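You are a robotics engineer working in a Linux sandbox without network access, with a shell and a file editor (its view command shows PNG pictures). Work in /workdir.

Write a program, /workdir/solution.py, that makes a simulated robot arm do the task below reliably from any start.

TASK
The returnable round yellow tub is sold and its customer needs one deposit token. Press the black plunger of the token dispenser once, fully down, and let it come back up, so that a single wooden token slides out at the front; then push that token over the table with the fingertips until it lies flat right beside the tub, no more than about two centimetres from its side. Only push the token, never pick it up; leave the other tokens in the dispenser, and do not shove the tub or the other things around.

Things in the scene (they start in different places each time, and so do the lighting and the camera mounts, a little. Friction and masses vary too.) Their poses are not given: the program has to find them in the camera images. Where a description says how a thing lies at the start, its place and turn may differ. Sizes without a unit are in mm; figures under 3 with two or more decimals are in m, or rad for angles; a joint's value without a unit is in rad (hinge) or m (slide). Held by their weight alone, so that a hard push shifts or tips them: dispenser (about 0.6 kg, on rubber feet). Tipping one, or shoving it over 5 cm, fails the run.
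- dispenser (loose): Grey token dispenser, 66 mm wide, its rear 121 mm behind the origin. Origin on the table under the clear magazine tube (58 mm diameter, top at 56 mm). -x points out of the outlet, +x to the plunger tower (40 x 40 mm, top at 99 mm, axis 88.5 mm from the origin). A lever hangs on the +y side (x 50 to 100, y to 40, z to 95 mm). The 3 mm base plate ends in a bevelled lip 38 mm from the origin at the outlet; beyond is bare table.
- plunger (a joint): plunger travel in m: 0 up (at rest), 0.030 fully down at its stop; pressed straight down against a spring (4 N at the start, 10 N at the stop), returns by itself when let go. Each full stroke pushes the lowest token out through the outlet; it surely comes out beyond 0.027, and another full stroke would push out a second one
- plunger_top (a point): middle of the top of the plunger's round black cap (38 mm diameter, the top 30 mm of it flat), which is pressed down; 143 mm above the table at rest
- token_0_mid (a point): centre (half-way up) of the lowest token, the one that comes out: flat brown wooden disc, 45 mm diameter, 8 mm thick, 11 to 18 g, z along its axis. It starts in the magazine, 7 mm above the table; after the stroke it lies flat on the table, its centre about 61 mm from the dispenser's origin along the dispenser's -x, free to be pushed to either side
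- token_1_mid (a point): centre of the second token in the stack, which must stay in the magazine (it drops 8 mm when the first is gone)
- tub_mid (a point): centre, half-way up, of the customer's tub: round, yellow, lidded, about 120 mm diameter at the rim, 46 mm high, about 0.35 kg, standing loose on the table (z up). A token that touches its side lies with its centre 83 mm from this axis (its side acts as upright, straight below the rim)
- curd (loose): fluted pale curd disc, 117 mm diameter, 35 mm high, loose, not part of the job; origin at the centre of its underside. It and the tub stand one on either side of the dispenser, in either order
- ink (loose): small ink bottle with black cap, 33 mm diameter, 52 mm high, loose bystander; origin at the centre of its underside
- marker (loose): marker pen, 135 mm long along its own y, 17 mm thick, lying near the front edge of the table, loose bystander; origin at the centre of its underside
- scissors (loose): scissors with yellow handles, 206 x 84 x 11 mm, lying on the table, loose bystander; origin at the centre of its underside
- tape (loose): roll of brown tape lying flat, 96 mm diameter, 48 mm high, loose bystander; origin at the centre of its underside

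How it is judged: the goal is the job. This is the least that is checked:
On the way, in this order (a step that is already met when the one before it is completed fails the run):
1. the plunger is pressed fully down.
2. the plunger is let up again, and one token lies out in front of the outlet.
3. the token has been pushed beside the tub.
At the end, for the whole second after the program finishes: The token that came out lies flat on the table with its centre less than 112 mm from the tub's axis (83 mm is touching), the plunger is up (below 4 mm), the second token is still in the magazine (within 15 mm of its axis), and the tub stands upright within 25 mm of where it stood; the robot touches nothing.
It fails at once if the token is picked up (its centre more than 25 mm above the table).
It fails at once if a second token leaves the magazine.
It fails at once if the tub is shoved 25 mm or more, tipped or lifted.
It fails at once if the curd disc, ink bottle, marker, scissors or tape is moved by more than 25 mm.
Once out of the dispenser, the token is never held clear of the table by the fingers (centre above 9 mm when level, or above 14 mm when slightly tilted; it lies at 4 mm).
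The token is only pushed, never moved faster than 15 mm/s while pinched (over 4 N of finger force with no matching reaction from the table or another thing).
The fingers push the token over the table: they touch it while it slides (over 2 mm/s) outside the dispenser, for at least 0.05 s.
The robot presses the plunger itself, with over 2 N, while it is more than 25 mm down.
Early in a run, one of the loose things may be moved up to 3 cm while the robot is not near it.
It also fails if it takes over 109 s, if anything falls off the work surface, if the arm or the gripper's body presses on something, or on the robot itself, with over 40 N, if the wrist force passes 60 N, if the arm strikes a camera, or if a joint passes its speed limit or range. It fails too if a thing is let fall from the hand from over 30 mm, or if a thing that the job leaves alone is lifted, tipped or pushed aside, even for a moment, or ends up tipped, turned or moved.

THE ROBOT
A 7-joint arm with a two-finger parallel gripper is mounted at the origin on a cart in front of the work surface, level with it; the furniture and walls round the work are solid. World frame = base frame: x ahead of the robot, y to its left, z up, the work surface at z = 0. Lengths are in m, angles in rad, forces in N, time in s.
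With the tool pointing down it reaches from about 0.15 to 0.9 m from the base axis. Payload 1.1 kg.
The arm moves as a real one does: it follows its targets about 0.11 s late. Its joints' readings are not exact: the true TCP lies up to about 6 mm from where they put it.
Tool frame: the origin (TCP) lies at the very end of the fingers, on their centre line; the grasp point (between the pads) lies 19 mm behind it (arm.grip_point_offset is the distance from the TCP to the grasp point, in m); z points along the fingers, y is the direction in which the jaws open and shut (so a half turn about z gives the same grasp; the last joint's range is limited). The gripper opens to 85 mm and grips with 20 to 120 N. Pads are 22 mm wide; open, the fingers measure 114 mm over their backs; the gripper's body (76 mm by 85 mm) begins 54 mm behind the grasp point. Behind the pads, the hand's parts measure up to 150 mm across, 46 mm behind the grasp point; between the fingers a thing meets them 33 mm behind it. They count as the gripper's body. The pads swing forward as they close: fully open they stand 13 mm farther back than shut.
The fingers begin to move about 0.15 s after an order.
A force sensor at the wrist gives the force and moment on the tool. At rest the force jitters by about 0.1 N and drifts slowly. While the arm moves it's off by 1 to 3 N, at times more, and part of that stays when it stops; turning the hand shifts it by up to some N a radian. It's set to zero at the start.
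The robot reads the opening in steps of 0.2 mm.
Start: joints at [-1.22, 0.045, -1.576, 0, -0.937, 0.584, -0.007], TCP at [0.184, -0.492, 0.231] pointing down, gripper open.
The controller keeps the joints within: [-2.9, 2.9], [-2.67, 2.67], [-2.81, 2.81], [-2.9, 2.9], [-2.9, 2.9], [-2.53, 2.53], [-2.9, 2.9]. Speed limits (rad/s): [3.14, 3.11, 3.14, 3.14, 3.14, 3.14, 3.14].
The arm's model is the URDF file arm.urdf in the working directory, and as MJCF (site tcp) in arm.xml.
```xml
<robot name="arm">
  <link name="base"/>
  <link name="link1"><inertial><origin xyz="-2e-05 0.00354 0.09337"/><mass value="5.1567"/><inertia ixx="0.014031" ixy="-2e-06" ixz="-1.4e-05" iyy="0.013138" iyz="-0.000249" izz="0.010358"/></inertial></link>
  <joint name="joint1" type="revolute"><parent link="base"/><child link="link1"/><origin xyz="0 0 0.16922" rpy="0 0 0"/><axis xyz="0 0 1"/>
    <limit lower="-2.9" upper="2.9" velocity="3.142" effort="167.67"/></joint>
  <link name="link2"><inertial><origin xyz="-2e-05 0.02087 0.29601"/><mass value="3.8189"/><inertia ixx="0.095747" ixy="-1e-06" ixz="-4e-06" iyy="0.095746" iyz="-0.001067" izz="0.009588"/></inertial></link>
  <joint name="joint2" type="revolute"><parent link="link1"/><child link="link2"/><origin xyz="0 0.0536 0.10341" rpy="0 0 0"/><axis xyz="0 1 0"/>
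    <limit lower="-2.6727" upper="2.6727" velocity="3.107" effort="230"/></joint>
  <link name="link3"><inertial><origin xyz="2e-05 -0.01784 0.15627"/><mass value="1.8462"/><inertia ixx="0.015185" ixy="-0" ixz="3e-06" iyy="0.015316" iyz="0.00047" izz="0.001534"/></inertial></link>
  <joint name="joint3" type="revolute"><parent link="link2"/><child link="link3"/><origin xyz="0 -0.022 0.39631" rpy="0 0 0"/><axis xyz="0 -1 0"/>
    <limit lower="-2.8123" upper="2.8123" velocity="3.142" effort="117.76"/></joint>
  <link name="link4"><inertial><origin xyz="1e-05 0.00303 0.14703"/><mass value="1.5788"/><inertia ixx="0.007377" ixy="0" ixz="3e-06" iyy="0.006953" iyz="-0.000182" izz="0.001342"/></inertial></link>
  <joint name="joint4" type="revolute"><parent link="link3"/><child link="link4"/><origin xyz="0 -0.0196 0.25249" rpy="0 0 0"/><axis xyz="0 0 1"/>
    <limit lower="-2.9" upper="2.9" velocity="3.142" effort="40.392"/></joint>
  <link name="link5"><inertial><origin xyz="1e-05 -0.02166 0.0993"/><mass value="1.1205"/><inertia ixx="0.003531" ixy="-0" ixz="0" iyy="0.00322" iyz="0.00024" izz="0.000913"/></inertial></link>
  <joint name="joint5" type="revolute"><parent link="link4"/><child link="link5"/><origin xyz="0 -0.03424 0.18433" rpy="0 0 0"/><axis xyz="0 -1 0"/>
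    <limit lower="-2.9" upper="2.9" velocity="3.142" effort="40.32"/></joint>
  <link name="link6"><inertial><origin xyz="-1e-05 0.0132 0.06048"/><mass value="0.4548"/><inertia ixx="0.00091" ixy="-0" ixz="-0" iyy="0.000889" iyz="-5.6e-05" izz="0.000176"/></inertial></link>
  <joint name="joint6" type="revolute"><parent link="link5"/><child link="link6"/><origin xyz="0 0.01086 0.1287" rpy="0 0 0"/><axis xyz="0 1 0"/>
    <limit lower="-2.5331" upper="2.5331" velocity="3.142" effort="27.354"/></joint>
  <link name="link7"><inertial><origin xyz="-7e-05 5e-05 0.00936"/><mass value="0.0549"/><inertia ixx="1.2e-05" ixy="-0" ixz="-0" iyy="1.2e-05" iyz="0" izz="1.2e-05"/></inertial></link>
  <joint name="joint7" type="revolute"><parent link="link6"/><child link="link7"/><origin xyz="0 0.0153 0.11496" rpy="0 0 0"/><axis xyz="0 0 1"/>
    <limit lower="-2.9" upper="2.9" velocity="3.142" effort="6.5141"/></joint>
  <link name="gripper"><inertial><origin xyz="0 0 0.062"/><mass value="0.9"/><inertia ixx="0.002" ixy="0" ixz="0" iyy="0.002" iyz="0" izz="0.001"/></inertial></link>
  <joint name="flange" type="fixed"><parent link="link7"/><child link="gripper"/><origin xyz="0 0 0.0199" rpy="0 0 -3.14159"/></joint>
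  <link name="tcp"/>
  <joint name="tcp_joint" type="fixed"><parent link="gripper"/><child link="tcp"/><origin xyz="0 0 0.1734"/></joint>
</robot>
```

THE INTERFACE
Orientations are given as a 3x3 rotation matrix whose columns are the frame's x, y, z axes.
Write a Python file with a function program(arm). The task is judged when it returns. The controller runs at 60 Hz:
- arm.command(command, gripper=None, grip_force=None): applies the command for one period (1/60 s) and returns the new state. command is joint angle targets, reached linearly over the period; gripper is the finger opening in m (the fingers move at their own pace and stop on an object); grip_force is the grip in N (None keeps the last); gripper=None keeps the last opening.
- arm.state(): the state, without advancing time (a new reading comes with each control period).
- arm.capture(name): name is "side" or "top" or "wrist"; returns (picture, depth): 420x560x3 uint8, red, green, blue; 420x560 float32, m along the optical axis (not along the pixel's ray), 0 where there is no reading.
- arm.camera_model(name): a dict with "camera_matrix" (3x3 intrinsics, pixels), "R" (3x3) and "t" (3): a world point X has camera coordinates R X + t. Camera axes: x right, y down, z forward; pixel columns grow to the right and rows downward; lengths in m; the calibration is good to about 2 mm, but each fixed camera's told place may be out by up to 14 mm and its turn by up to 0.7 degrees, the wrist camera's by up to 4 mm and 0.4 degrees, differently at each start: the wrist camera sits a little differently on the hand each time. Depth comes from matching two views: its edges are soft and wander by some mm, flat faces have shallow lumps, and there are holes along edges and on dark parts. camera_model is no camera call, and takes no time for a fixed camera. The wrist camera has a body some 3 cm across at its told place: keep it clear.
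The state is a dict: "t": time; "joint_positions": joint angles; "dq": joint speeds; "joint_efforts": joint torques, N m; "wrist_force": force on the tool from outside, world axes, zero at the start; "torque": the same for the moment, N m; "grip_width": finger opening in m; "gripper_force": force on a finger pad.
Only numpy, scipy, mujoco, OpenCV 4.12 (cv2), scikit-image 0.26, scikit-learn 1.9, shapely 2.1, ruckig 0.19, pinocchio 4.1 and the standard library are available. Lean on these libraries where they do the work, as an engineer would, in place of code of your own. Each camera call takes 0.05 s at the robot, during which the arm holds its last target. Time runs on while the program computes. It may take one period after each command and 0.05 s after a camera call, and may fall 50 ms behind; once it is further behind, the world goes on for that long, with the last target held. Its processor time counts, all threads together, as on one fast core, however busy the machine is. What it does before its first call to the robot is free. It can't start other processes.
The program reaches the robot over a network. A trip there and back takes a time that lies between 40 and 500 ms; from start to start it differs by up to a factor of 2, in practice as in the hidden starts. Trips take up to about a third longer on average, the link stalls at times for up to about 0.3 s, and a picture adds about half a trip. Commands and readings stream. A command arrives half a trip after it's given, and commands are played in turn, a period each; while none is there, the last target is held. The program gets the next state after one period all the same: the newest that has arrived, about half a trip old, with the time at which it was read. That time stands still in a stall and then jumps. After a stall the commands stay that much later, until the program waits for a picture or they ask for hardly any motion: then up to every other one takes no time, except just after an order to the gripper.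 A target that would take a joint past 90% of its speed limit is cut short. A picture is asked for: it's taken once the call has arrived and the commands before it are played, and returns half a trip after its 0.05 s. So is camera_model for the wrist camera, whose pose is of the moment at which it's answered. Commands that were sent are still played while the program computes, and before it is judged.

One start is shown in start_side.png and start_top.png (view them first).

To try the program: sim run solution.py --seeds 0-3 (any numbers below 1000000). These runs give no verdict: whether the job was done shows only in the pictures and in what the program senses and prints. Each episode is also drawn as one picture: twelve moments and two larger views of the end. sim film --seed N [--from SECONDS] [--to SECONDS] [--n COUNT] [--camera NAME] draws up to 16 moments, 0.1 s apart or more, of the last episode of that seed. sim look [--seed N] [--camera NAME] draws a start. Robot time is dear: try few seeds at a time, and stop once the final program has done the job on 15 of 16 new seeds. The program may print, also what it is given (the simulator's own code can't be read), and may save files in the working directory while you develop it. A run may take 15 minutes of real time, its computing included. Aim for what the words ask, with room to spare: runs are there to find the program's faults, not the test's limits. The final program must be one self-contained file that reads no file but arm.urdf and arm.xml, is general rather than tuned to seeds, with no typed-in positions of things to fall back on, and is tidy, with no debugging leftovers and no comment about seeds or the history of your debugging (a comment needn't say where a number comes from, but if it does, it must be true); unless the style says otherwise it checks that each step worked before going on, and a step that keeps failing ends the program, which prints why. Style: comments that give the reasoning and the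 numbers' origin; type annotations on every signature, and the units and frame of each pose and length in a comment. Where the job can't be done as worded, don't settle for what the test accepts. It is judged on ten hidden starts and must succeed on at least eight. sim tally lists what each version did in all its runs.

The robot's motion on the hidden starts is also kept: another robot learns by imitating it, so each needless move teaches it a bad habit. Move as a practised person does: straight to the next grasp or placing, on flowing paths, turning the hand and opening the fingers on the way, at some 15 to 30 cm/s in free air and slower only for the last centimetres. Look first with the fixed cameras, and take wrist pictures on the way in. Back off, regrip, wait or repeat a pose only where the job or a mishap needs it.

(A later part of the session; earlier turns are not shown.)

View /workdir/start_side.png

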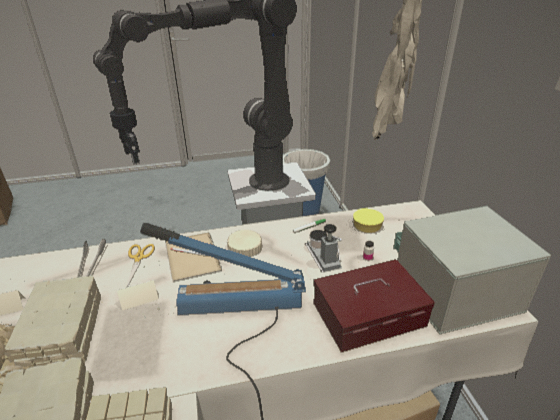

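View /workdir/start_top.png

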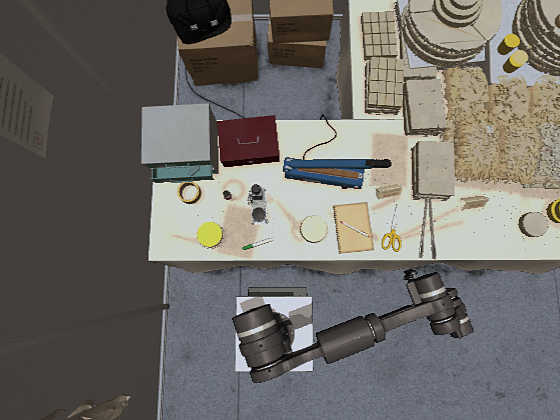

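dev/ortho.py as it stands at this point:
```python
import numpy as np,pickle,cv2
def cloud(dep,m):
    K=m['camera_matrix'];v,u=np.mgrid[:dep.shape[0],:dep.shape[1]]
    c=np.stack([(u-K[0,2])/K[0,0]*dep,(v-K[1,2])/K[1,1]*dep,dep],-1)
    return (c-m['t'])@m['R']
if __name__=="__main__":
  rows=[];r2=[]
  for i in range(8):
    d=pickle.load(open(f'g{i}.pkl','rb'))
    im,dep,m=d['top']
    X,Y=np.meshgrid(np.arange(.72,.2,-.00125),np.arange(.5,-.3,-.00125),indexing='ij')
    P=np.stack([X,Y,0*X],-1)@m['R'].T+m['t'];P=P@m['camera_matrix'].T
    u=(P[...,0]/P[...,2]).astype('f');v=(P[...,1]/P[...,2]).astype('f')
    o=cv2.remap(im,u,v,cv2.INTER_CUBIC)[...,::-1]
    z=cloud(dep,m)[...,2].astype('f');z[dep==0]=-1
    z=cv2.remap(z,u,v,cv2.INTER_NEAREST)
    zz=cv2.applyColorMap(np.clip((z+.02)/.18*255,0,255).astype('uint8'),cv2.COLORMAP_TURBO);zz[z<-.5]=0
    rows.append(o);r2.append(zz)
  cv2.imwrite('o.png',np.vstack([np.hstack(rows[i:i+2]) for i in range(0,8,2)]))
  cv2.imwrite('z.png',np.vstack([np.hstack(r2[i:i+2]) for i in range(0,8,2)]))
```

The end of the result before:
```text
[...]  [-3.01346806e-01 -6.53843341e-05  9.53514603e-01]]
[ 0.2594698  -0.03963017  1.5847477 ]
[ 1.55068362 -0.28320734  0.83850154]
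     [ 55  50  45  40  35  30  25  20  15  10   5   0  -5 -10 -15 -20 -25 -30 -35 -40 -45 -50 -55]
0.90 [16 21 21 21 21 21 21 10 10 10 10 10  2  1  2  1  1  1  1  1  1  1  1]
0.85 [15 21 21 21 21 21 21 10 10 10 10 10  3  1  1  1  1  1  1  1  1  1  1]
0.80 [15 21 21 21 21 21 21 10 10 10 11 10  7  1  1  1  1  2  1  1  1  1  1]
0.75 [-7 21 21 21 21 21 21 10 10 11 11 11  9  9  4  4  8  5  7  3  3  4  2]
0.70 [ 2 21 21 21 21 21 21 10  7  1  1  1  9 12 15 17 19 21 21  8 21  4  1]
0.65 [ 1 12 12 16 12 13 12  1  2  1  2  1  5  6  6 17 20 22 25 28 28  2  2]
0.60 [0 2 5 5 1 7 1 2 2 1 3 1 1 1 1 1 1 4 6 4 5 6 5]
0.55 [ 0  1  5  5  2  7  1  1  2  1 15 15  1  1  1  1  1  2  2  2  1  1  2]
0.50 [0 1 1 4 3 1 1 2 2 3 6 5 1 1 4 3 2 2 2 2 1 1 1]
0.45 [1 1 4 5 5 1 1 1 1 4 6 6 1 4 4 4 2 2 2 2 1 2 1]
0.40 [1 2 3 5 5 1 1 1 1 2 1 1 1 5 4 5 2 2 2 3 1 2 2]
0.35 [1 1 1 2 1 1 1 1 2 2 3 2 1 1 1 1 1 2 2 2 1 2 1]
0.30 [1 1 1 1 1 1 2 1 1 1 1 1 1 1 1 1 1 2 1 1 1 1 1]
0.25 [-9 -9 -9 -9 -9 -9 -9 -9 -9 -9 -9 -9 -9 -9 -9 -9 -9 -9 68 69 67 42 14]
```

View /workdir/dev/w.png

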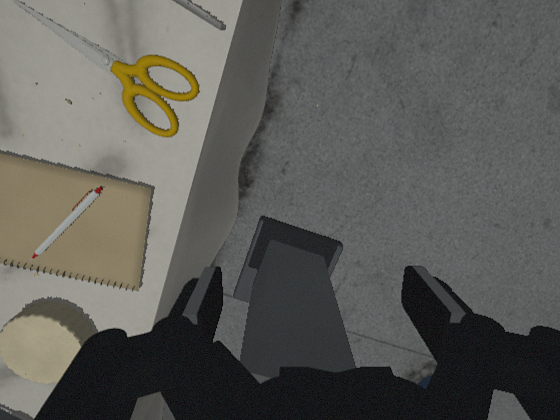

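```bash
cd /workdir/dev; cat > explore.py <<'E'
import numpy as np, pickle, mujoco, cv2
from scipy.spatial.transform import Rotation as Rot
from scipy import ndimage as ndi
M=mujoco.MjModel.from_xml_path('/workdir/arm.xml');D=mujoco.MjData(M)
def fk(q):
    D.qpos[:]=q;mujoco.mj_kinematics(M,D);return D.site_xpos[0].copy(),D.site_xmat[0].reshape(3,3).copy()
def Rd(a):
    c,s=np.cos(a),np.sin(a);return np.array([[c,s,0],[s,-c,0],[0,0,-1]])
def ik(q,p,a):
    J=np.zeros((6,7))
    for i in range(3):
        P,R=fk(q);mujoco.mj_comPos(M,D);mujoco.mj_jacSite(M,D,J[:3],J[3:],0)
        e=np.r_[p-P,Rot.from_matrix(Rd(a)@R.T).as_rotvec()]
        k=[0,1,2,4,5,6];q=q.copy();q[k]+=np.linalg.lstsq(J[:,k],e,rcond=1e-6)[0]
    return q
def cloud(dep,m):
    K=m['camera_matrix'];v,u=np.mgrid[:dep.shape[0],:dep.shape[1]]
    c=np.stack([(u-K[0,2])/K[0,0]*dep,(v-K[1,2])/K[1,1]*dep,dep],-1)
    return (c-m['t'])@m['R']
def onplane(uv,m,z):
    r=m['R'].T@np.linalg.solve(m['camera_matrix'],np.r_[uv,1]);c=-m['R'].T@m['t'];return c+r*(z-c[2])/r[2]
def program(arm):
    L=[];pics={}
    S={'q':arm.state()['joint_positions']};p,R=fk(S['q']);S['x']=np.r_[p,np.arctan2(R[1,0],R[0,0])]
    def go(x,T,g=None):
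        x0=S['x'];x=np.array(x);n=int(T*60)
        for i in range(1,n+1):
            s=i/n;s=s*s*(3-2*s);xx=x0+(x-x0)*s;S['q']=ik(S['q'],xx[:3],xx[3]);st=arm.command(S['q'],g)
            L.append(np.r_[st['t'],xx,fk(st['joint_positions'])[0],st['wrist_force'],st['grip_width'],st['torque']])
        S['x']=x
    def snap(k,n='wrist'):
        go(S['x'],.3);c=arm.capture(n);pics[k]=c+(arm.camera_model(n),arm.state());return pics[k]
    im,dep,m,_=snap('top','top')
    P=cloud(dep,m);mask=(dep>0)&(P[...,0]>.35)&(P[...,0]<.64)&(P[...,1]>-.08)&(P[...,1]<.24)&(P[...,2]>.115)
    c=np.median(P[mask],0);print(c)
    go([c[0]-.06,c[1],.22,0],3,0.)
    im,dep,m,_=snap('l1')
    P=cloud(dep,m);mask=(dep>0)&(np.hypot(P[...,0]-c[0],P[...,1]-c[1])<.04)&(P[...,2]>.13)&(P[...,2]<.16)
    c=np.median(P[mask],0);print(c,mask.sum())
    mask=(dep>0)&(np.hypot(P[...,0]-c[0],P[...,1]-c[1])<.12)&(np.hypot(P[...,0]-c[0],P[...,1]-c[1])>.055)&(P[...,2]>.048)&(P[...,2]<.065)&(P[...,0]<c[0]-.04)
    o=np.median(P[mask],0);print(o)
    go([c[0],c[1],.16,0],1)
    snap('l1b')
    z=.16
    x=S['x'].copy()
    while x[2]>.1:
        x[2]-=.012/60;S['q']=ik(S['q'],x[:3],x[3]);st=arm.command(S['q'])
        L.append(np.r_[st['t'],x,fk(st['joint_positions'])[0],st['wrist_force'],st['grip_width'],st['torque']])
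        if st['wrist_force'][2]>14:break
    S['x']=x.copy();go(x,.5)
    go([c[0],c[1],.17,0],1)
    u=(o-c)[:2];u/=np.linalg.norm(u);t=o[:2]+u*.061
    go([*(t-u*.04),.18,0],1,.024);snap('l2a')
    go([*(t-u*.04),.18,.8],1);snap('l2b')
    go([*t,.18,1.57],1);snap('l2c')
    go([*t,.075,1.57],1);snap('l3');snap('side','side');snap('top2','top')
    pickle.dump((np.array(L),pics),open(f'/workdir/dev/e{int(abs(pics["top"][2]["t"][0])*1e7)%100000}.pkl','wb'))
E
cd ..; sim run dev/explore.py --seeds 6; ls dev pics pics/* run
```

```text
seed 6: stopped at 11.38 s: the force at the wrist passed 60 N (11.38 s)
  peaks (forces smoothed over 0.04 s; joint_speed as a share of its limit): {'wrist_N': 86.51, 'joint_speed': 0.9}
  printed:
    [0.55303305 0.06396922 0.13934976]
    [0.55243805 0.07229818 0.14420731] 1893
    [0.46353191 0.07643715 0.05771853]
seed 6 drawn, picture: /workdir/pics/film_9_6.png
1 run
pics/film_9_6.png

dev:
a.py
explore.py
g0.pkl
g1.pkl
g2.pkl
g3.pkl
g4.pkl
g5.pkl
g6.pkl
g7.pkl
grab.py
o.png
ortho.py
w.png
z.png

pics:
film_9_6.png
ls: cannot access 'run': No such file or directory
```

View /workdir/pics/film_9_6.png

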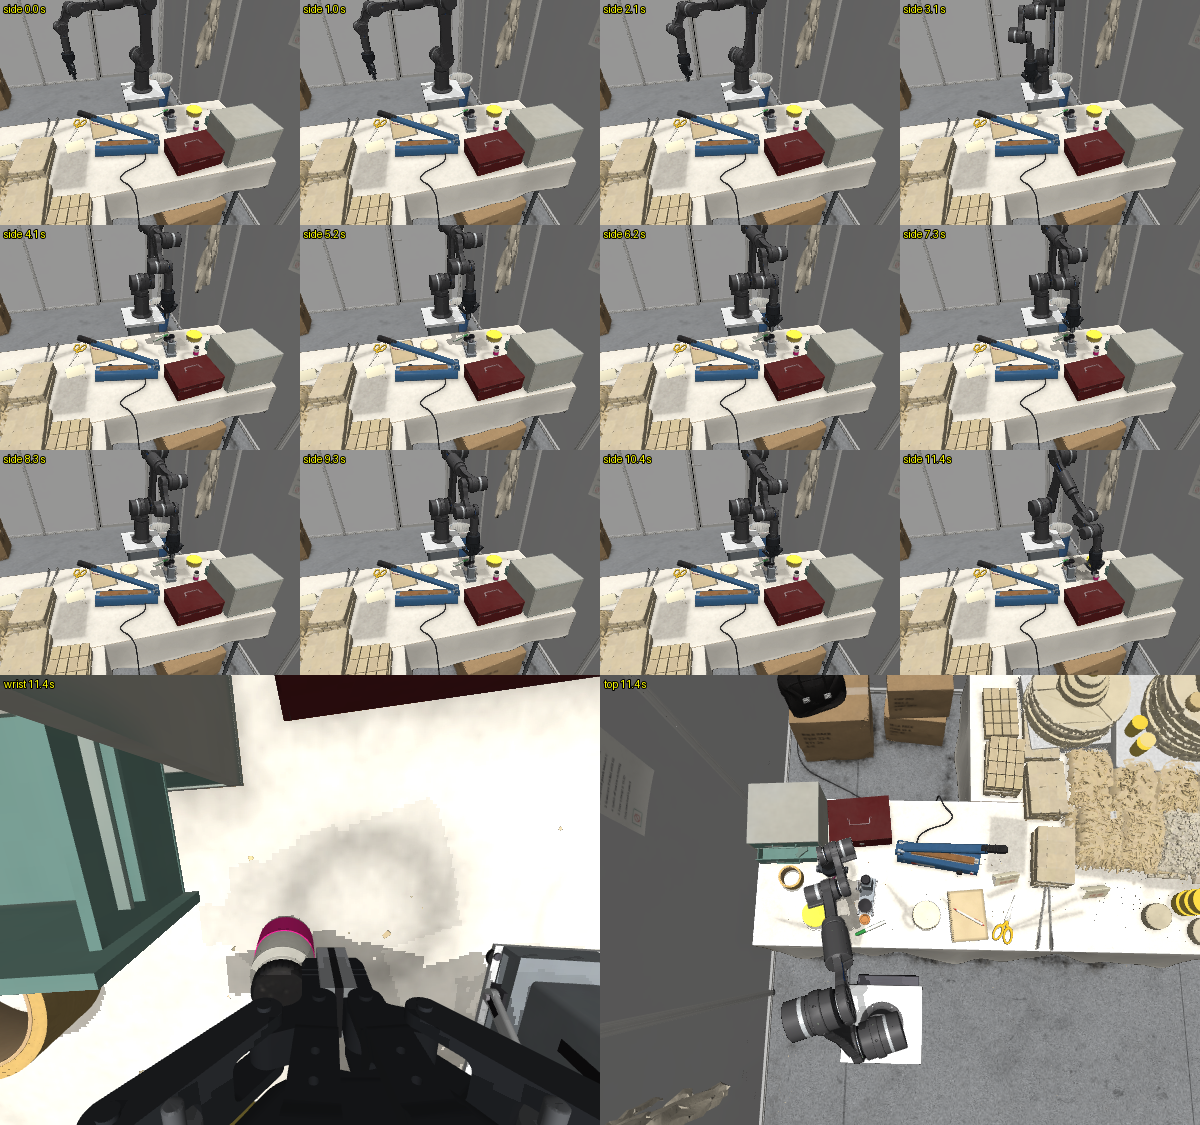

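```bash
cd /workdir; sed -i 's|k=\[0,1,2,4,5,6\].*|q=q+J.T@np.linalg.solve(J@J.T+1e-5*np.eye(6),e)|' dev/explore.py;  sim run dev/explore.py --seeds 6; cd dev; cat > b.py <<'E'
import pickle,glob,numpy as np,cv2
from ortho import cloud
L,pics=pickle.load(open(glob.glob('e*.pkl')[0],'rb'))
np.set_printoptions(precision=4,suppress=True,linewidth=200)
ims=[];zs=[]
for k in['l1','l1b','l2a','l2b','l2c','l3']:
    im,dep,m,st=pics[k];ims.append(im[...,::-1]);z=cloud(dep,m)[...,2]
    zz=cv2.applyColorMap(np.clip((z+.01)/.08*255,0,255).astype('uint8'),cv2.COLORMAP_TURBO);zz[dep==0]=0;zs.append(zz);print(k,st['joint_positions'],np.median(z[(dep>0)&(abs(z)<.01)]))
cv2.imwrite('o.png',np.vstack([np.hstack(ims[:3]),np.hstack(ims[3:])]));cv2.imwrite('z.png',np.vstack([np.hstack(zs[:3]),np.hstack(zs[3:])]))
for r in L[::6]:print(r[:12])
E
python3 b.py
```

View /workdir/dev/o.png

View /workdir/dev/z.png

```text
seed 6: ran (25.76 s)
  peaks (forces smoothed over 0.04 s; joint_speed as a share of its limit): {'wrist_N': 45.94, 'joint_speed': 0.36}
  printed:
    [0.55303305 0.06396922 0.13934976]
    [0.55243525 0.0723121  0.14420914] 1896
    [0.46352789 0.07646726 0.05772019]
seed 6 drawn, picture: /workdir/pics/film_10_6.png
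1 run
l1 [ 0.1208 -0.0148 -1.6565  0.0001 -0.9498  0.5502  0.1211] 0.001809352765466611
l1b [ 0.1231  0.1645 -1.599   0.0001 -0.8613  0.517   0.1231] 0.0015007926683224375
l2a [ 0.1646 -0.1041 -1.8205  0.0001 -0.957   0.4677  0.1645] 0.0014807472518719683
l2b [ 0.1646 -0.1034 -1.8206 -0.0004 -0.957   0.4673 -0.6355] 0.0015206898028471776
l2c [ 0.185  -0.1997 -1.9008 -0.0004 -0.9918  0.4487 -1.3851] 0.002881575312998739
l3 [ 0.185  -0.088  -2.0381 -0.0004 -0.8802  0.3115 -1.3851] 0.0019290425965176761
[ 0.      0.1837 -0.4913  0.2306 -1.213   0.1837 -0.4913  0.2306  0.      0.      0.      0.0853]
[ 0.      0.1837 -0.4913  0.2306 -1.213   0.1837 -0.4913  0.2306  0.      0.      0.      0.0853]
[ 0.0583  0.1837 -0.4913  0.2306 -1.213   0.1837 -0.4913  0.2306  0.104   0.0358  0.1574  0.0853]
[ 0.7     0.1838 -0.4913  0.2306 -1.2129  0.1838 -0.4916  0.2312  0.0208  0.0861  0.2076  0.0853]
[ 0.7917  0.1851 -0.4889  0.2305 -1.2076  0.1839 -0.4917  0.2313 -0.1953 -0.094   0.2882  0.0853]
[ 0.9     0.1883 -0.4831  0.2304 -1.1949  0.1839 -0.4917  0.2313 -0.0086  0.0805  0.1205  0.0853]
[ 0.95    0.1933 -0.4741  0.2303 -1.1753  0.1839 -0.4917  0.2313 -0.068   0.0786  0.0281  0.0853]
[ 0.95    0.2    -0.4622  0.23   -1.1493  0.1839 -0.4917  0.2313 -0.068   0.0786  0.0281  0.0853]
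[ 1.2     0.2081 -0.4476  0.2298 -1.1175  0.1843 -0.4908  0.2314  0.1982  0.0941  0.6158  0.0798]
[ 1.275   0.2176 -0.4306  0.2294 -1.0803  0.1847 -0.49    0.2312  0.2148 -0.191   0.108   0.0697]
[ 1.3917  0.2282 -0.4114  0.2291 -1.0384  0.185  -0.4896  0.231  -0.3858 -0.3753 -0.0933  0.0529]
[ 1.5     0.24   -0.3903  0.2287 -0.9923  0.1872 -0.4864  0.2305 -1.4546 -1.3373 -0.0361  0.0361]
[ 1.575   0.2527 -0.3675  0.2282 -0.9425  0.1902 -0.4804  0.2303  0.1575 -1.2992  1.3511  0.0242]
[ 1.7     0.2662 -0.3432  0.2278 -0.8895  0.1977 -0.4667  0.2301 -1.3122 -0.0811 -0.1113  0.0047]
[ 1.8     0.2804 -0.3178  0.2273 -0.8339  0.2054 -0.4528  0.23    0.0519  0.5627 -0.0983  0.    ]
[ 1.9     0.2951 -0.2914  0.2268 -0.7763  0.2145 -0.4365  0.2297 -1.1467  0.0367 -0.2456  0.    ]
[ 1.9833  0.3102 -0.2643  0.2263 -0.7171  0.223  -0.4213  0.2295 -0.6317  0.0601 -0.6177  0.    ]
[ 2.0917  0.3255 -0.2368  0.2257 -0.657   0.2351 -0.3994  0.2291 -1.0634  1.3857  0.0864  0.    ]
[ 2.1833  0.341  -0.2091  0.2252 -0.5964  0.2463 -0.3793  0.2287  1.0756 -0.0086 -2.2865  0.    ]
[ 2.3083  0.3564 -0.1814  0.2247 -0.5359  0.2628 -0.3497  0.2282 -0.0379  0.7799  0.3066  0.    ]
[ 2.3833  0.3717 -0.1539  0.2242 -0.476   0.2732 -0.331   0.2279 -1.195   1.0702 -0.9396  0.    ]
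[ 2.4917  0.3866 -0.1271  0.2236 -0.4173  0.2888 -0.3029  0.2274  0.1801 -1.9789  1.3421  0.    ]
[ 2.5833  0.4012 -0.101   0.2231 -0.3603  0.3024 -0.2784  0.2269  0.0985 -0.8747  1.5479  0.    ]
[ 2.675   0.4151 -0.0759  0.2227 -0.3055  0.3163 -0.2534  0.2265 -0.3796  0.7207 -0.2875  0.    ]
[ 2.75    0.4284 -0.0521  0.2222 -0.2536  0.3278 -0.2327  0.2261 -0.6216 -0.8766 -1.2318  0.    ]
[ 2.9     0.4408 -0.0298  0.2218 -0.2049  0.3508 -0.1911  0.2253 -1.2693 -0.4413 -2.2101  0.    ]
[ 2.9917  0.4522 -0.0093  0.2214 -0.1601  0.3638 -0.1654  0.2252 -1.0056 -1.0309  0.6341  0.    ]
[ 3.1     0.4625  0.0091  0.221  -0.1198  0.3773 -0.135   0.2234  0.0925  2.0543  0.086   0.    ]
[ 3.2     0.4715  0.0254  0.2207 -0.0843  0.392  -0.109   0.2226  0.6382  1.9502  2.1557  0.    ]
[ 3.3     0.4792  0.0391  0.2205 -0.0544  0.4069 -0.0839  0.2223 -0.5074  0.2587 -0.0015  0.    ]
[ 3.3667  0.4853  0.05    0.2203 -0.0304  0.416  -0.0677  0.222  -1.0822  1.6302  1.0455  0.    ]
[ 3.475   0.4897  0.058   0.2201 -0.013   0.4298 -0.0426  0.2215 -0.8762  0.7507  0.3084  0.    ]
[ 3.575   0.4923  0.0627  0.22   -0.0028  0.4418 -0.0211  0.2212 -0.4038 -1.3884 -0.2133  0.    ]
[ 3.6833  0.493   0.064   0.22    0.      0.4536  0.0001  0.2208 -1.3714  0.7573 -0.6786  0.    ]
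[ 3.7833  0.493   0.064   0.22    0.      0.4632  0.0175  0.2205 -1.215   0.943   0.647   0.    ]
[ 3.9     0.493   0.064   0.22    0.      0.4729  0.0348  0.2202 -0.5893  0.8219 -0.2351  0.    ]
[ 4.9167  0.4931  0.064   0.22    0.      0.493   0.0638  0.22   -0.5454 -0.1638 -0.0656  0.    ]
[ 5.0167  0.4953  0.0643  0.2177  0.      0.493   0.0638  0.2199 -0.7376 -0.0919  0.1329  0.    ]
[ 5.0833  0.5002  0.065   0.2128  0.      0.493   0.0639  0.22   -0.5396 -0.2825 -0.1154  0.    ]
[ 5.2167  0.5071  0.0659  0.2058  0.      0.493   0.064   0.22   -0.6177 -0.098  -0.1088  0.    ]
[ 5.3333  0.5154  0.0671  0.1974  0.      0.4931  0.064   0.2199 -0.9343 -0.0716 -0.1724  0.    ]
[ 5.4083  0.5242  0.0683  0.1885  0.      0.4941  0.0642  0.2191 -0.3922 -0.0901  0.1376  0.    ]
[ 5.5167  0.5329  0.0696  0.1797  0.      0.4971  0.0646  0.2154 -0.3292  0.036   1.3019  0.    ]
[ 5.6083  0.5408  0.0707  0.1717  0.      0.5022  0.0653  0.2102 -0.9127  0.0314  0.9371  0.    ]
[ 5.7083  0.5472  0.0716  0.1653  0.      0.51    0.0664  0.2025 -0.553   0.1491  0.496   0.    ]
[ 5.8083  0.5513  0.0721  0.1612  0.      0.5186  0.0676  0.1936 -1.5051 -0.1027  1.119   0.    ]
[ 5.9083  0.5524  0.0723  0.16    0.      0.5275  0.0688  0.1845 -0.6728  0.1063  0.0906  0.    ]
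[ 6.0167  0.5524  0.0723  0.16    0.      0.5346  0.0698  0.1766 -1.3245 -0.7405 -0.0041  0.    ]
[ 6.1167  0.5524  0.0723  0.16    0.      0.5417  0.0708  0.1706 -1.1902 -0.6279  0.5791  0.    ]
[ 7.1333  0.5524  0.0723  0.1598  0.      0.5525  0.0724  0.1598 -0.5947 -0.1228 -0.0483  0.    ]
[ 7.2583  0.5524  0.0723  0.1586  0.      0.5525  0.0724  0.1598 -0.6705 -0.1226 -0.0423  0.    ]
[ 7.375   0.5524  0.0723  0.1574  0.      0.5525  0.0724  0.1598 -0.6577 -0.0957  0.012   0.    ]
[ 7.4417  0.5524  0.0723  0.1562  0.      0.5525  0.0723  0.1598 -0.5576 -0.1824  0.1156  0.    ]
[ 7.5583  0.5524  0.0723  0.155   0.      0.5525  0.0724  0.1598 -0.6423 -0.1975 -0.1548  0.    ]
[ 7.65    0.5524  0.0723  0.1538  0.      0.5528  0.0724  0.1598 -0.5076 -0.0269 -0.0952  0.    ]
[ 7.7667  0.5524  0.0723  0.1526  0.      0.5537  0.0725  0.1599 -0.3389 -0.0725  0.4035  0.    ]
[ 7.8667  0.5524  0.0723  0.1514  0.      0.5546  0.0726  0.16   -0.5394 -0.058   0.5333  0.    ]
[ 7.975   0.5524  0.0723  0.1502  0.      0.5547  0.0726  0.1588 -0.5809 -0.3497  0.2889  0.    ]
[ 8.0417  0.5524  0.0723  0.149   0.      0.554   0.0725  0.1572 -0.2719 -0.3515  0.0131  0.    ]
[ 8.1     0.5524  0.0723  0.1478  0.      0.5535  0.0725  0.1557 -0.8326 -0.593  -0.0392  0.    ]
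[ 8.25    0.5524  0.0723  0.1466  0.      0.5528  0.0724  0.1529  0.0041  0.1454 -0.6193  0.    ]
[ 8.375   0.5524  0.0723  0.1454  0.      0.5526  0.0724  0.1511 -0.7094 -0.119   0.1885  0.    ]
[ 8.45    0.5524  0.0723  0.1442  0.      0.5526  0.0724  0.1502 -0.4768  0.2009  0.2082  0.    ]
[ 8.5333  0.5524  0.0723  0.143   0.      0.5525  0.0724  0.1491 -0.6214  0.1285  0.3702  0.    ]
[ 8.6333  0.5524  0.0723  0.1418  0.      0.5525  0.0724  0.1479 -0.5292 -0.2099  0.1843  0.    ]
[ 8.7583  0.5524  0.0723  0.1406  0.      0.5524  0.0723  0.1466 -0.4876 -0.1474  0.5686  0.    ]
[ 8.875   0.5524  0.0723  0.1394  0.      0.5525  0.0724  0.1453 -0.522  -0.0651  0.3048  0.    ]
[ 8.9583  0.5524  0.0723  0.1382  0.      0.5524  0.0723  0.1442 -0.4611  0.0851  0.1248  0.    ]
[ 9.0667  0.5524  0.0723  0.137   0.      0.5524  0.0723  0.1429 -0.1855  0.1117  0.1923  0.    ]
[ 9.1667  0.5524  0.0723  0.1358  0.      0.5524  0.0723  0.1417 -0.4791 -0.1678  0.4573  0.    ]
[ 9.2167  0.5524  0.0723  0.1346  0.      0.5524  0.0723  0.1411 -0.2583 -0.5659  0.0752  0.    ]
[ 9.3583  0.5524  0.0723  0.1334  0.      0.5525  0.0724  0.14   -1.092  -0.4857  3.6065  0.    ]
[ 9.4667  0.5524  0.0723  0.1322  0.      0.5525  0.0724  0.1387 -1.6435 -0.2655  4.4681  0.    ]
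[ 9.5     0.5524  0.0723  0.131   0.      0.5525  0.0724  0.1382 -1.6348 -0.4357  4.3722  0.    ]
[ 9.5833  0.5524  0.0723  0.1298  0.      0.5525  0.0724  0.1371 -1.476  -0.0689  4.7243  0.    ]
[ 9.7167  0.5524  0.0723  0.1286  0.      0.5525  0.0724  0.1354 -1.8182 -0.2178  5.0168  0.    ]
[ 9.8333  0.5524  0.0723  0.1274  0.      0.5525  0.0724  0.134  -1.923  -0.172   5.5094  0.    ]
[ 9.9417  0.5524  0.0723  0.1262  0.      0.5525  0.0724  0.1327 -2.162   0.0318  5.5762  0.    ]
[ 9.9917  0.5524  0.0723  0.125   0.      0.5525  0.0724  0.1321 -2.1401  0.0202  5.5585  0.    ]
[10.15    0.5524  0.0723  0.1238  0.      0.5525  0.0724  0.1303 -1.7698 -0.1218  6.5816  0.    ]
[10.2583  0.5524  0.0723  0.1226  0.      0.5524  0.0723  0.129  -1.8159 -0.2662  6.533   0.    ]
[10.3667  0.5524  0.0723  0.1214  0.      0.5524  0.0723  0.1278 -2.6437 -0.0438  6.3891  0.    ]
[10.4417  0.5524  0.0723  0.1202  0.      0.5524  0.0724  0.1269 -2.298  -0.1409  6.497   0.    ]
[10.4833  0.5524  0.0723  0.119   0.      0.5524  0.0723  0.1264 -2.2949  0.3492  6.919   0.    ]
[10.6333  0.5524  0.0723  0.1178  0.      0.5524  0.0723  0.1247 -2.4836 -0.4792  7.325   0.    ]
[10.7583  0.5524  0.0723  0.1166  0.      0.5524  0.0723  0.1232 -2.8731 -0.6262  7.4157  0.    ]
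[10.8583  0.5524  0.0723  0.1154  0.      0.5524  0.0723  0.1223 -2.4843 -0.296   7.9265  0.    ]
[10.9667  0.5524  0.0723  0.1142  0.      0.5524  0.0723  0.1212 -2.8217 -0.472   8.0479  0.    ]
[11.0667  0.5524  0.0723  0.113   0.      0.5524  0.0723  0.1201 -3.021  -0.0668  8.3489  0.    ]
[11.1333  0.5524  0.0723  0.1118  0.      0.5524  0.0723  0.1193 -2.7507 -0.4018  8.6864  0.    ]
[11.2417  0.5524  0.0723  0.1106  0.      0.5524  0.0723  0.118  -2.817  -0.4078  8.602   0.    ]
[11.3583  0.5524  0.0723  0.1094  0.      0.5524  0.0723  0.1166 -2.9071 -0.2225  8.8334  0.    ]
[11.4333  0.5524  0.0723  0.1082  0.      0.5524  0.0723  0.1158 -2.8843 -0.1036  9.1405  0.    ]
[11.5667  0.5524  0.0723  0.107   0.      0.5524  0.0723  0.1142 -3.0726 -0.3484  9.3982  0.    ]
[11.6667  0.5524  0.0723  0.1058  0.      0.5524  0.0723  0.1131 -2.6849 -0.4095  9.7154  0.    ]
[11.75    0.5524  0.0723  0.1046  0.      0.5524  0.0723  0.1121 -2.8169 -0.2014  9.9967  0.    ]
[11.8667  0.5524  0.0723  0.1034  0.      0.5524  0.0723  0.1107 -2.9051 -0.1658 11.2404  0.    ]
[11.9583  0.5524  0.0723  0.1032  0.      0.5525  0.0724  0.1106 -5.6212 -0.5288 19.3501  0.    ]
[12.0583  0.5524  0.0723  0.1032  0.      0.5526  0.0724  0.1105 -7.6603 -0.4049 25.7929  0.    ]
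[12.1083  0.5524  0.0723  0.1032  0.      0.5526  0.0724  0.1105 -8.4324 -0.4099 28.6461  0.    ]
[ 12.225    0.5524   0.0723   0.1032   0.       0.5527   0.0724   0.1104 -10.4714  -0.4278  35.7243   0.    ]
[ 12.225    0.5524   0.0723   0.1032   0.       0.5527   0.0724   0.1104 -10.4714  -0.4278  35.7243   0.    ]
[ 12.4667   0.5524   0.0723   0.1045   0.       0.5529   0.0724   0.1102 -13.1813  -0.455   44.4442   0.    ]
[ 12.5417   0.5524   0.0723   0.1091   0.       0.5529   0.0724   0.1102 -13.2616  -0.7279  44.4492   0.    ]
[ 12.675    0.5524   0.0723   0.1162   0.       0.5529   0.0724   0.1102 -13.2505  -0.3861  44.5136   0.    ]
[ 12.775    0.5524   0.0723   0.1251   0.       0.5529   0.0724   0.1102 -13.1538  -0.5947  44.3262   0.    ]
[ 12.8583   0.5524   0.0723   0.1349   0.       0.5529   0.0724   0.1102 -13.0893  -0.5523  44.3957   0.    ]
[ 12.9583   0.5524   0.0723   0.1449   0.       0.5529   0.0724   0.1103 -12.2323  -0.5116  40.1882   0.    ]
[13.0667  0.5524  0.0723  0.1541  0.      0.5523  0.0723  0.1111 -1.9623 -0.7865  8.0922  0.    ]
[13.0833  0.5524  0.0723  0.162   0.      0.5523  0.0723  0.1115 -1.1283 -0.467   8.0217  0.    ]
[13.1833  0.5524  0.0723  0.1675  0.      0.5523  0.0723  0.1168 -0.2386  0.4299  5.7008  0.    ]
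[13.3667  0.5524  0.0723  0.1699  0.      0.5523  0.0723  0.1346  0.5769 -0.788   1.8231  0.    ]
[13.4667  0.5503  0.0724  0.1702  0.      0.5516  0.0722  0.1459 -1.2784 -0.4424 -0.0275  0.    ]
[13.5417  0.5427  0.0728  0.1709  0.      0.5516  0.0722  0.1536 -0.8628  0.8001 -0.4547  0.    ]
[13.6583  0.531   0.0733  0.172   0.      0.5524  0.0723  0.1634 -0.2979 -0.1983  0.057   0.    ]
[13.75    0.5164  0.074   0.1733  0.      0.5526  0.0724  0.168   0.2705 -0.0442  0.6366  0.    ]
[13.85    0.5002  0.0748  0.1748  0.      0.5522  0.0724  0.1702  0.0577 -0.3631 -0.043   0.    ]
[13.95    0.4839  0.0755  0.1762  0.      0.548   0.0727  0.1725  0.1031 -0.149   0.1366  0.0108]
[14.0667  0.4686  0.0762  0.1776  0.      0.5349  0.0732  0.1729 -0.4085 -0.3349  0.0931  0.0239]
[14.1417  0.4558  0.0768  0.1788  0.      0.5241  0.0737  0.1734 -0.7221  0.0989  1.0303  0.024 ]
[14.2583  0.4467  0.0773  0.1796  0.      0.5059  0.0745  0.1752 -0.0906 -0.6864  0.8221  0.024 ]
[14.3667  0.4426  0.0774  0.18    0.      0.4882  0.0754  0.177  -0.8035 -0.9565  1.6198  0.024 ]
[14.4667  0.4426  0.0774  0.18    0.      0.4725  0.0761  0.1785 -0.1788  0.0377  0.0671  0.024 ]
[14.525   0.4426  0.0774  0.18    0.      0.4643  0.0765  0.1793 -0.7576  0.374   0.9029  0.024 ]
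[14.5917  0.4426  0.0774  0.18    0.      0.456   0.0769  0.1801 -0.0864  0.166   0.621   0.024 ]
[15.7583  0.4426  0.0774  0.18    0.0157  0.4425  0.0775  0.1803 -0.3805  0.015   0.0956  0.024 ]
[15.8583  0.4426  0.0774  0.18    0.0708  0.4425  0.0775  0.1803 -0.2779  0.0953  0.1989  0.024 ]
[15.975   0.4426  0.0774  0.18    0.1563  0.4425  0.0775  0.1803 -0.2596  0.0873  0.324   0.024 ]
[16.0667  0.4426  0.0774  0.18    0.2625  0.4426  0.0775  0.1803 -0.3832  0.2006  0.1853  0.024 ]
[16.15    0.4426  0.0774  0.18    0.38    0.4426  0.0775  0.1803 -0.7566 -0.0079  0.3039  0.024 ]
[16.2583  0.4426  0.0774  0.18    0.4991  0.4426  0.0775  0.1803  0.43   -0.4084 -0.3042  0.024 ]
[16.375   0.4426  0.0774  0.18    0.6101  0.4426  0.0775  0.1803 -0.2573 -0.1312 -0.067   0.024 ]
[16.4667  0.4426  0.0774  0.18    0.7036  0.4426  0.0775  0.1803  0.2228  0.4084 -0.4004  0.024 ]
[16.575   0.4426  0.0774  0.18    0.7699  0.4426  0.0775  0.1803  0.987  -0.0268 -0.3504  0.024 ]
[16.675   0.4426  0.0774  0.18    0.7993  0.4426  0.0775  0.1803  0.4368  0.1756  0.0685  0.024 ]
[16.7667  0.4426  0.0774  0.18    0.8     0.4426  0.0775  0.1803 -0.0658 -0.7743 -1.0687  0.024 ]
[16.7917  0.4426  0.0774  0.18    0.8     0.4426  0.0775  0.1803 -0.0066 -0.3718 -0.0616  0.024 ]
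[16.9583  0.4426  0.0774  0.18    0.8     0.4426  0.0775  0.1803 -0.5051 -0.3794  0.7048  0.024 ]
[18.0667  0.4418  0.0775  0.18    0.8152  0.4426  0.0773  0.18   -0.6093 -0.1728  0.0709  0.024 ]
[18.1583  0.439   0.0776  0.18    0.8682  0.4426  0.0773  0.18   -0.3909 -0.3543 -0.0415  0.024 ]
[18.2583  0.4347  0.0778  0.18    0.9504  0.4426  0.0773  0.18   -0.5743 -0.1431  0.0487  0.024 ]
[18.35    0.4294  0.0781  0.18    1.0527  0.4426  0.0773  0.18   -0.4469 -0.1532  0.1496  0.024 ]
[18.45    0.4236  0.0783  0.18    1.1658  0.4425  0.0773  0.1799 -0.208  -0.0945  0.3235  0.024 ]
[18.55    0.4176  0.0786  0.18    1.2804  0.4406  0.077   0.1785  0.1765  0.1435 -0.6739  0.024 ]
[18.6667  0.4121  0.0789  0.18    1.3873  0.436   0.077   0.1773 -0.0496 -0.8809  0.1368  0.024 ]
[18.725   0.4074  0.0791  0.18    1.4772  0.4335  0.0771  0.1773 -0.1582  0.5247  1.2128  0.024 ]
[18.875   0.4041  0.0792  0.18    1.541   0.4256  0.0775  0.1774 -1.3448 -0.5264 -0.8313  0.024 ]
[18.9583  0.4026  0.0793  0.18    1.5694  0.4207  0.0777  0.1775 -0.7842 -0.2219 -0.3668  0.024 ]
[19.05    0.4026  0.0793  0.18    1.57    0.4153  0.078   0.1776 -0.8924  1.7481 -0.024   0.024 ]
[19.15    0.4026  0.0793  0.18    1.57    0.41    0.0782  0.1776 -2.1606 -1.3932 -0.2897  0.024 ]
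[19.25    0.4026  0.0793  0.18    1.57    0.4057  0.0784  0.1777 -1.5266 -0.3777 -1.1964  0.024 ]
[20.3333  0.4026  0.0793  0.1779  1.57    0.4026  0.0792  0.1801 -0.3103 -0.3384  0.2923  0.024 ]
[20.5167  0.4026  0.0793  0.1707  1.57    0.4027  0.0792  0.1801 -0.4539 -0.1359  0.2076  0.024 ]
[20.6     0.4026  0.0793  0.1595  1.57    0.4027  0.0792  0.1801 -0.419  -0.5295  0.3134  0.024 ]
[20.7083  0.4026  0.0793  0.1455  1.57    0.4027  0.0792  0.18   -0.3975 -0.4479  0.4314  0.024 ]
[20.8083  0.4026  0.0793  0.1301  1.57    0.4023  0.0791  0.179  -0.5576 -0.4145  0.5661  0.024 ]
[20.9083  0.4026  0.0793  0.1145  1.57    0.402   0.0791  0.1746 -1.09   -0.4112  1.1044  0.024 ]
[21.0083  0.4026  0.0793  0.0999  1.57    0.4027  0.0792  0.1646 -1.3358 -1.3261  1.0822  0.024 ]
[21.1083  0.4026  0.0793  0.0877  1.57    0.4025  0.0791  0.1504 -0.0914 -1.4669  0.722   0.024 ]
[21.2167  0.4026  0.0793  0.079   1.57    0.402   0.0791  0.136  -0.0819  0.203  -0.5354  0.024 ]
[21.3083  0.4026  0.0793  0.0751  1.57    0.4025  0.0791  0.1232 -0.2033  0.4058 -0.4395  0.024 ]
[21.4167  0.4026  0.0793  0.075   1.57    0.4024  0.0791  0.1072  0.0702  0.3603 -0.296   0.024 ]
[21.4917  0.4026  0.0793  0.075   1.57    0.4022  0.0791  0.0967 -0.0903 -0.0843 -0.1264  0.024 ]
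[21.6083  0.4026  0.0793  0.075   1.57    0.4019  0.0791  0.0835 -0.0662 -1.0478 -0.0174  0.024 ]
[22.625   0.4026  0.0793  0.075   1.57    0.4026  0.0792  0.0749 -0.4872 -0.3369  0.0606  0.024 ]
[22.7167  0.4026  0.0793  0.075   1.57    0.4026  0.0792  0.0749 -0.6128 -0.1539  0.0407  0.024 ]
[22.8333  0.4026  0.0793  0.075   1.57    0.4026  0.0792  0.0749 -0.3578 -0.1573 -0.0826  0.024 ]
[23.5333  0.4026  0.0793  0.075   1.57    0.4025  0.0794  0.0749 -0.4147 -0.3438  0.0913  0.024 ]
[23.5833  0.4026  0.0793  0.075   1.57    0.4025  0.0794  0.0749 -0.5    -0.3542  0.2891  0.024 ]
[23.6833  0.4026  0.0793  0.075   1.57    0.4025  0.0794  0.0749 -0.3038 -0.3427  0.1715  0.024 ]
```

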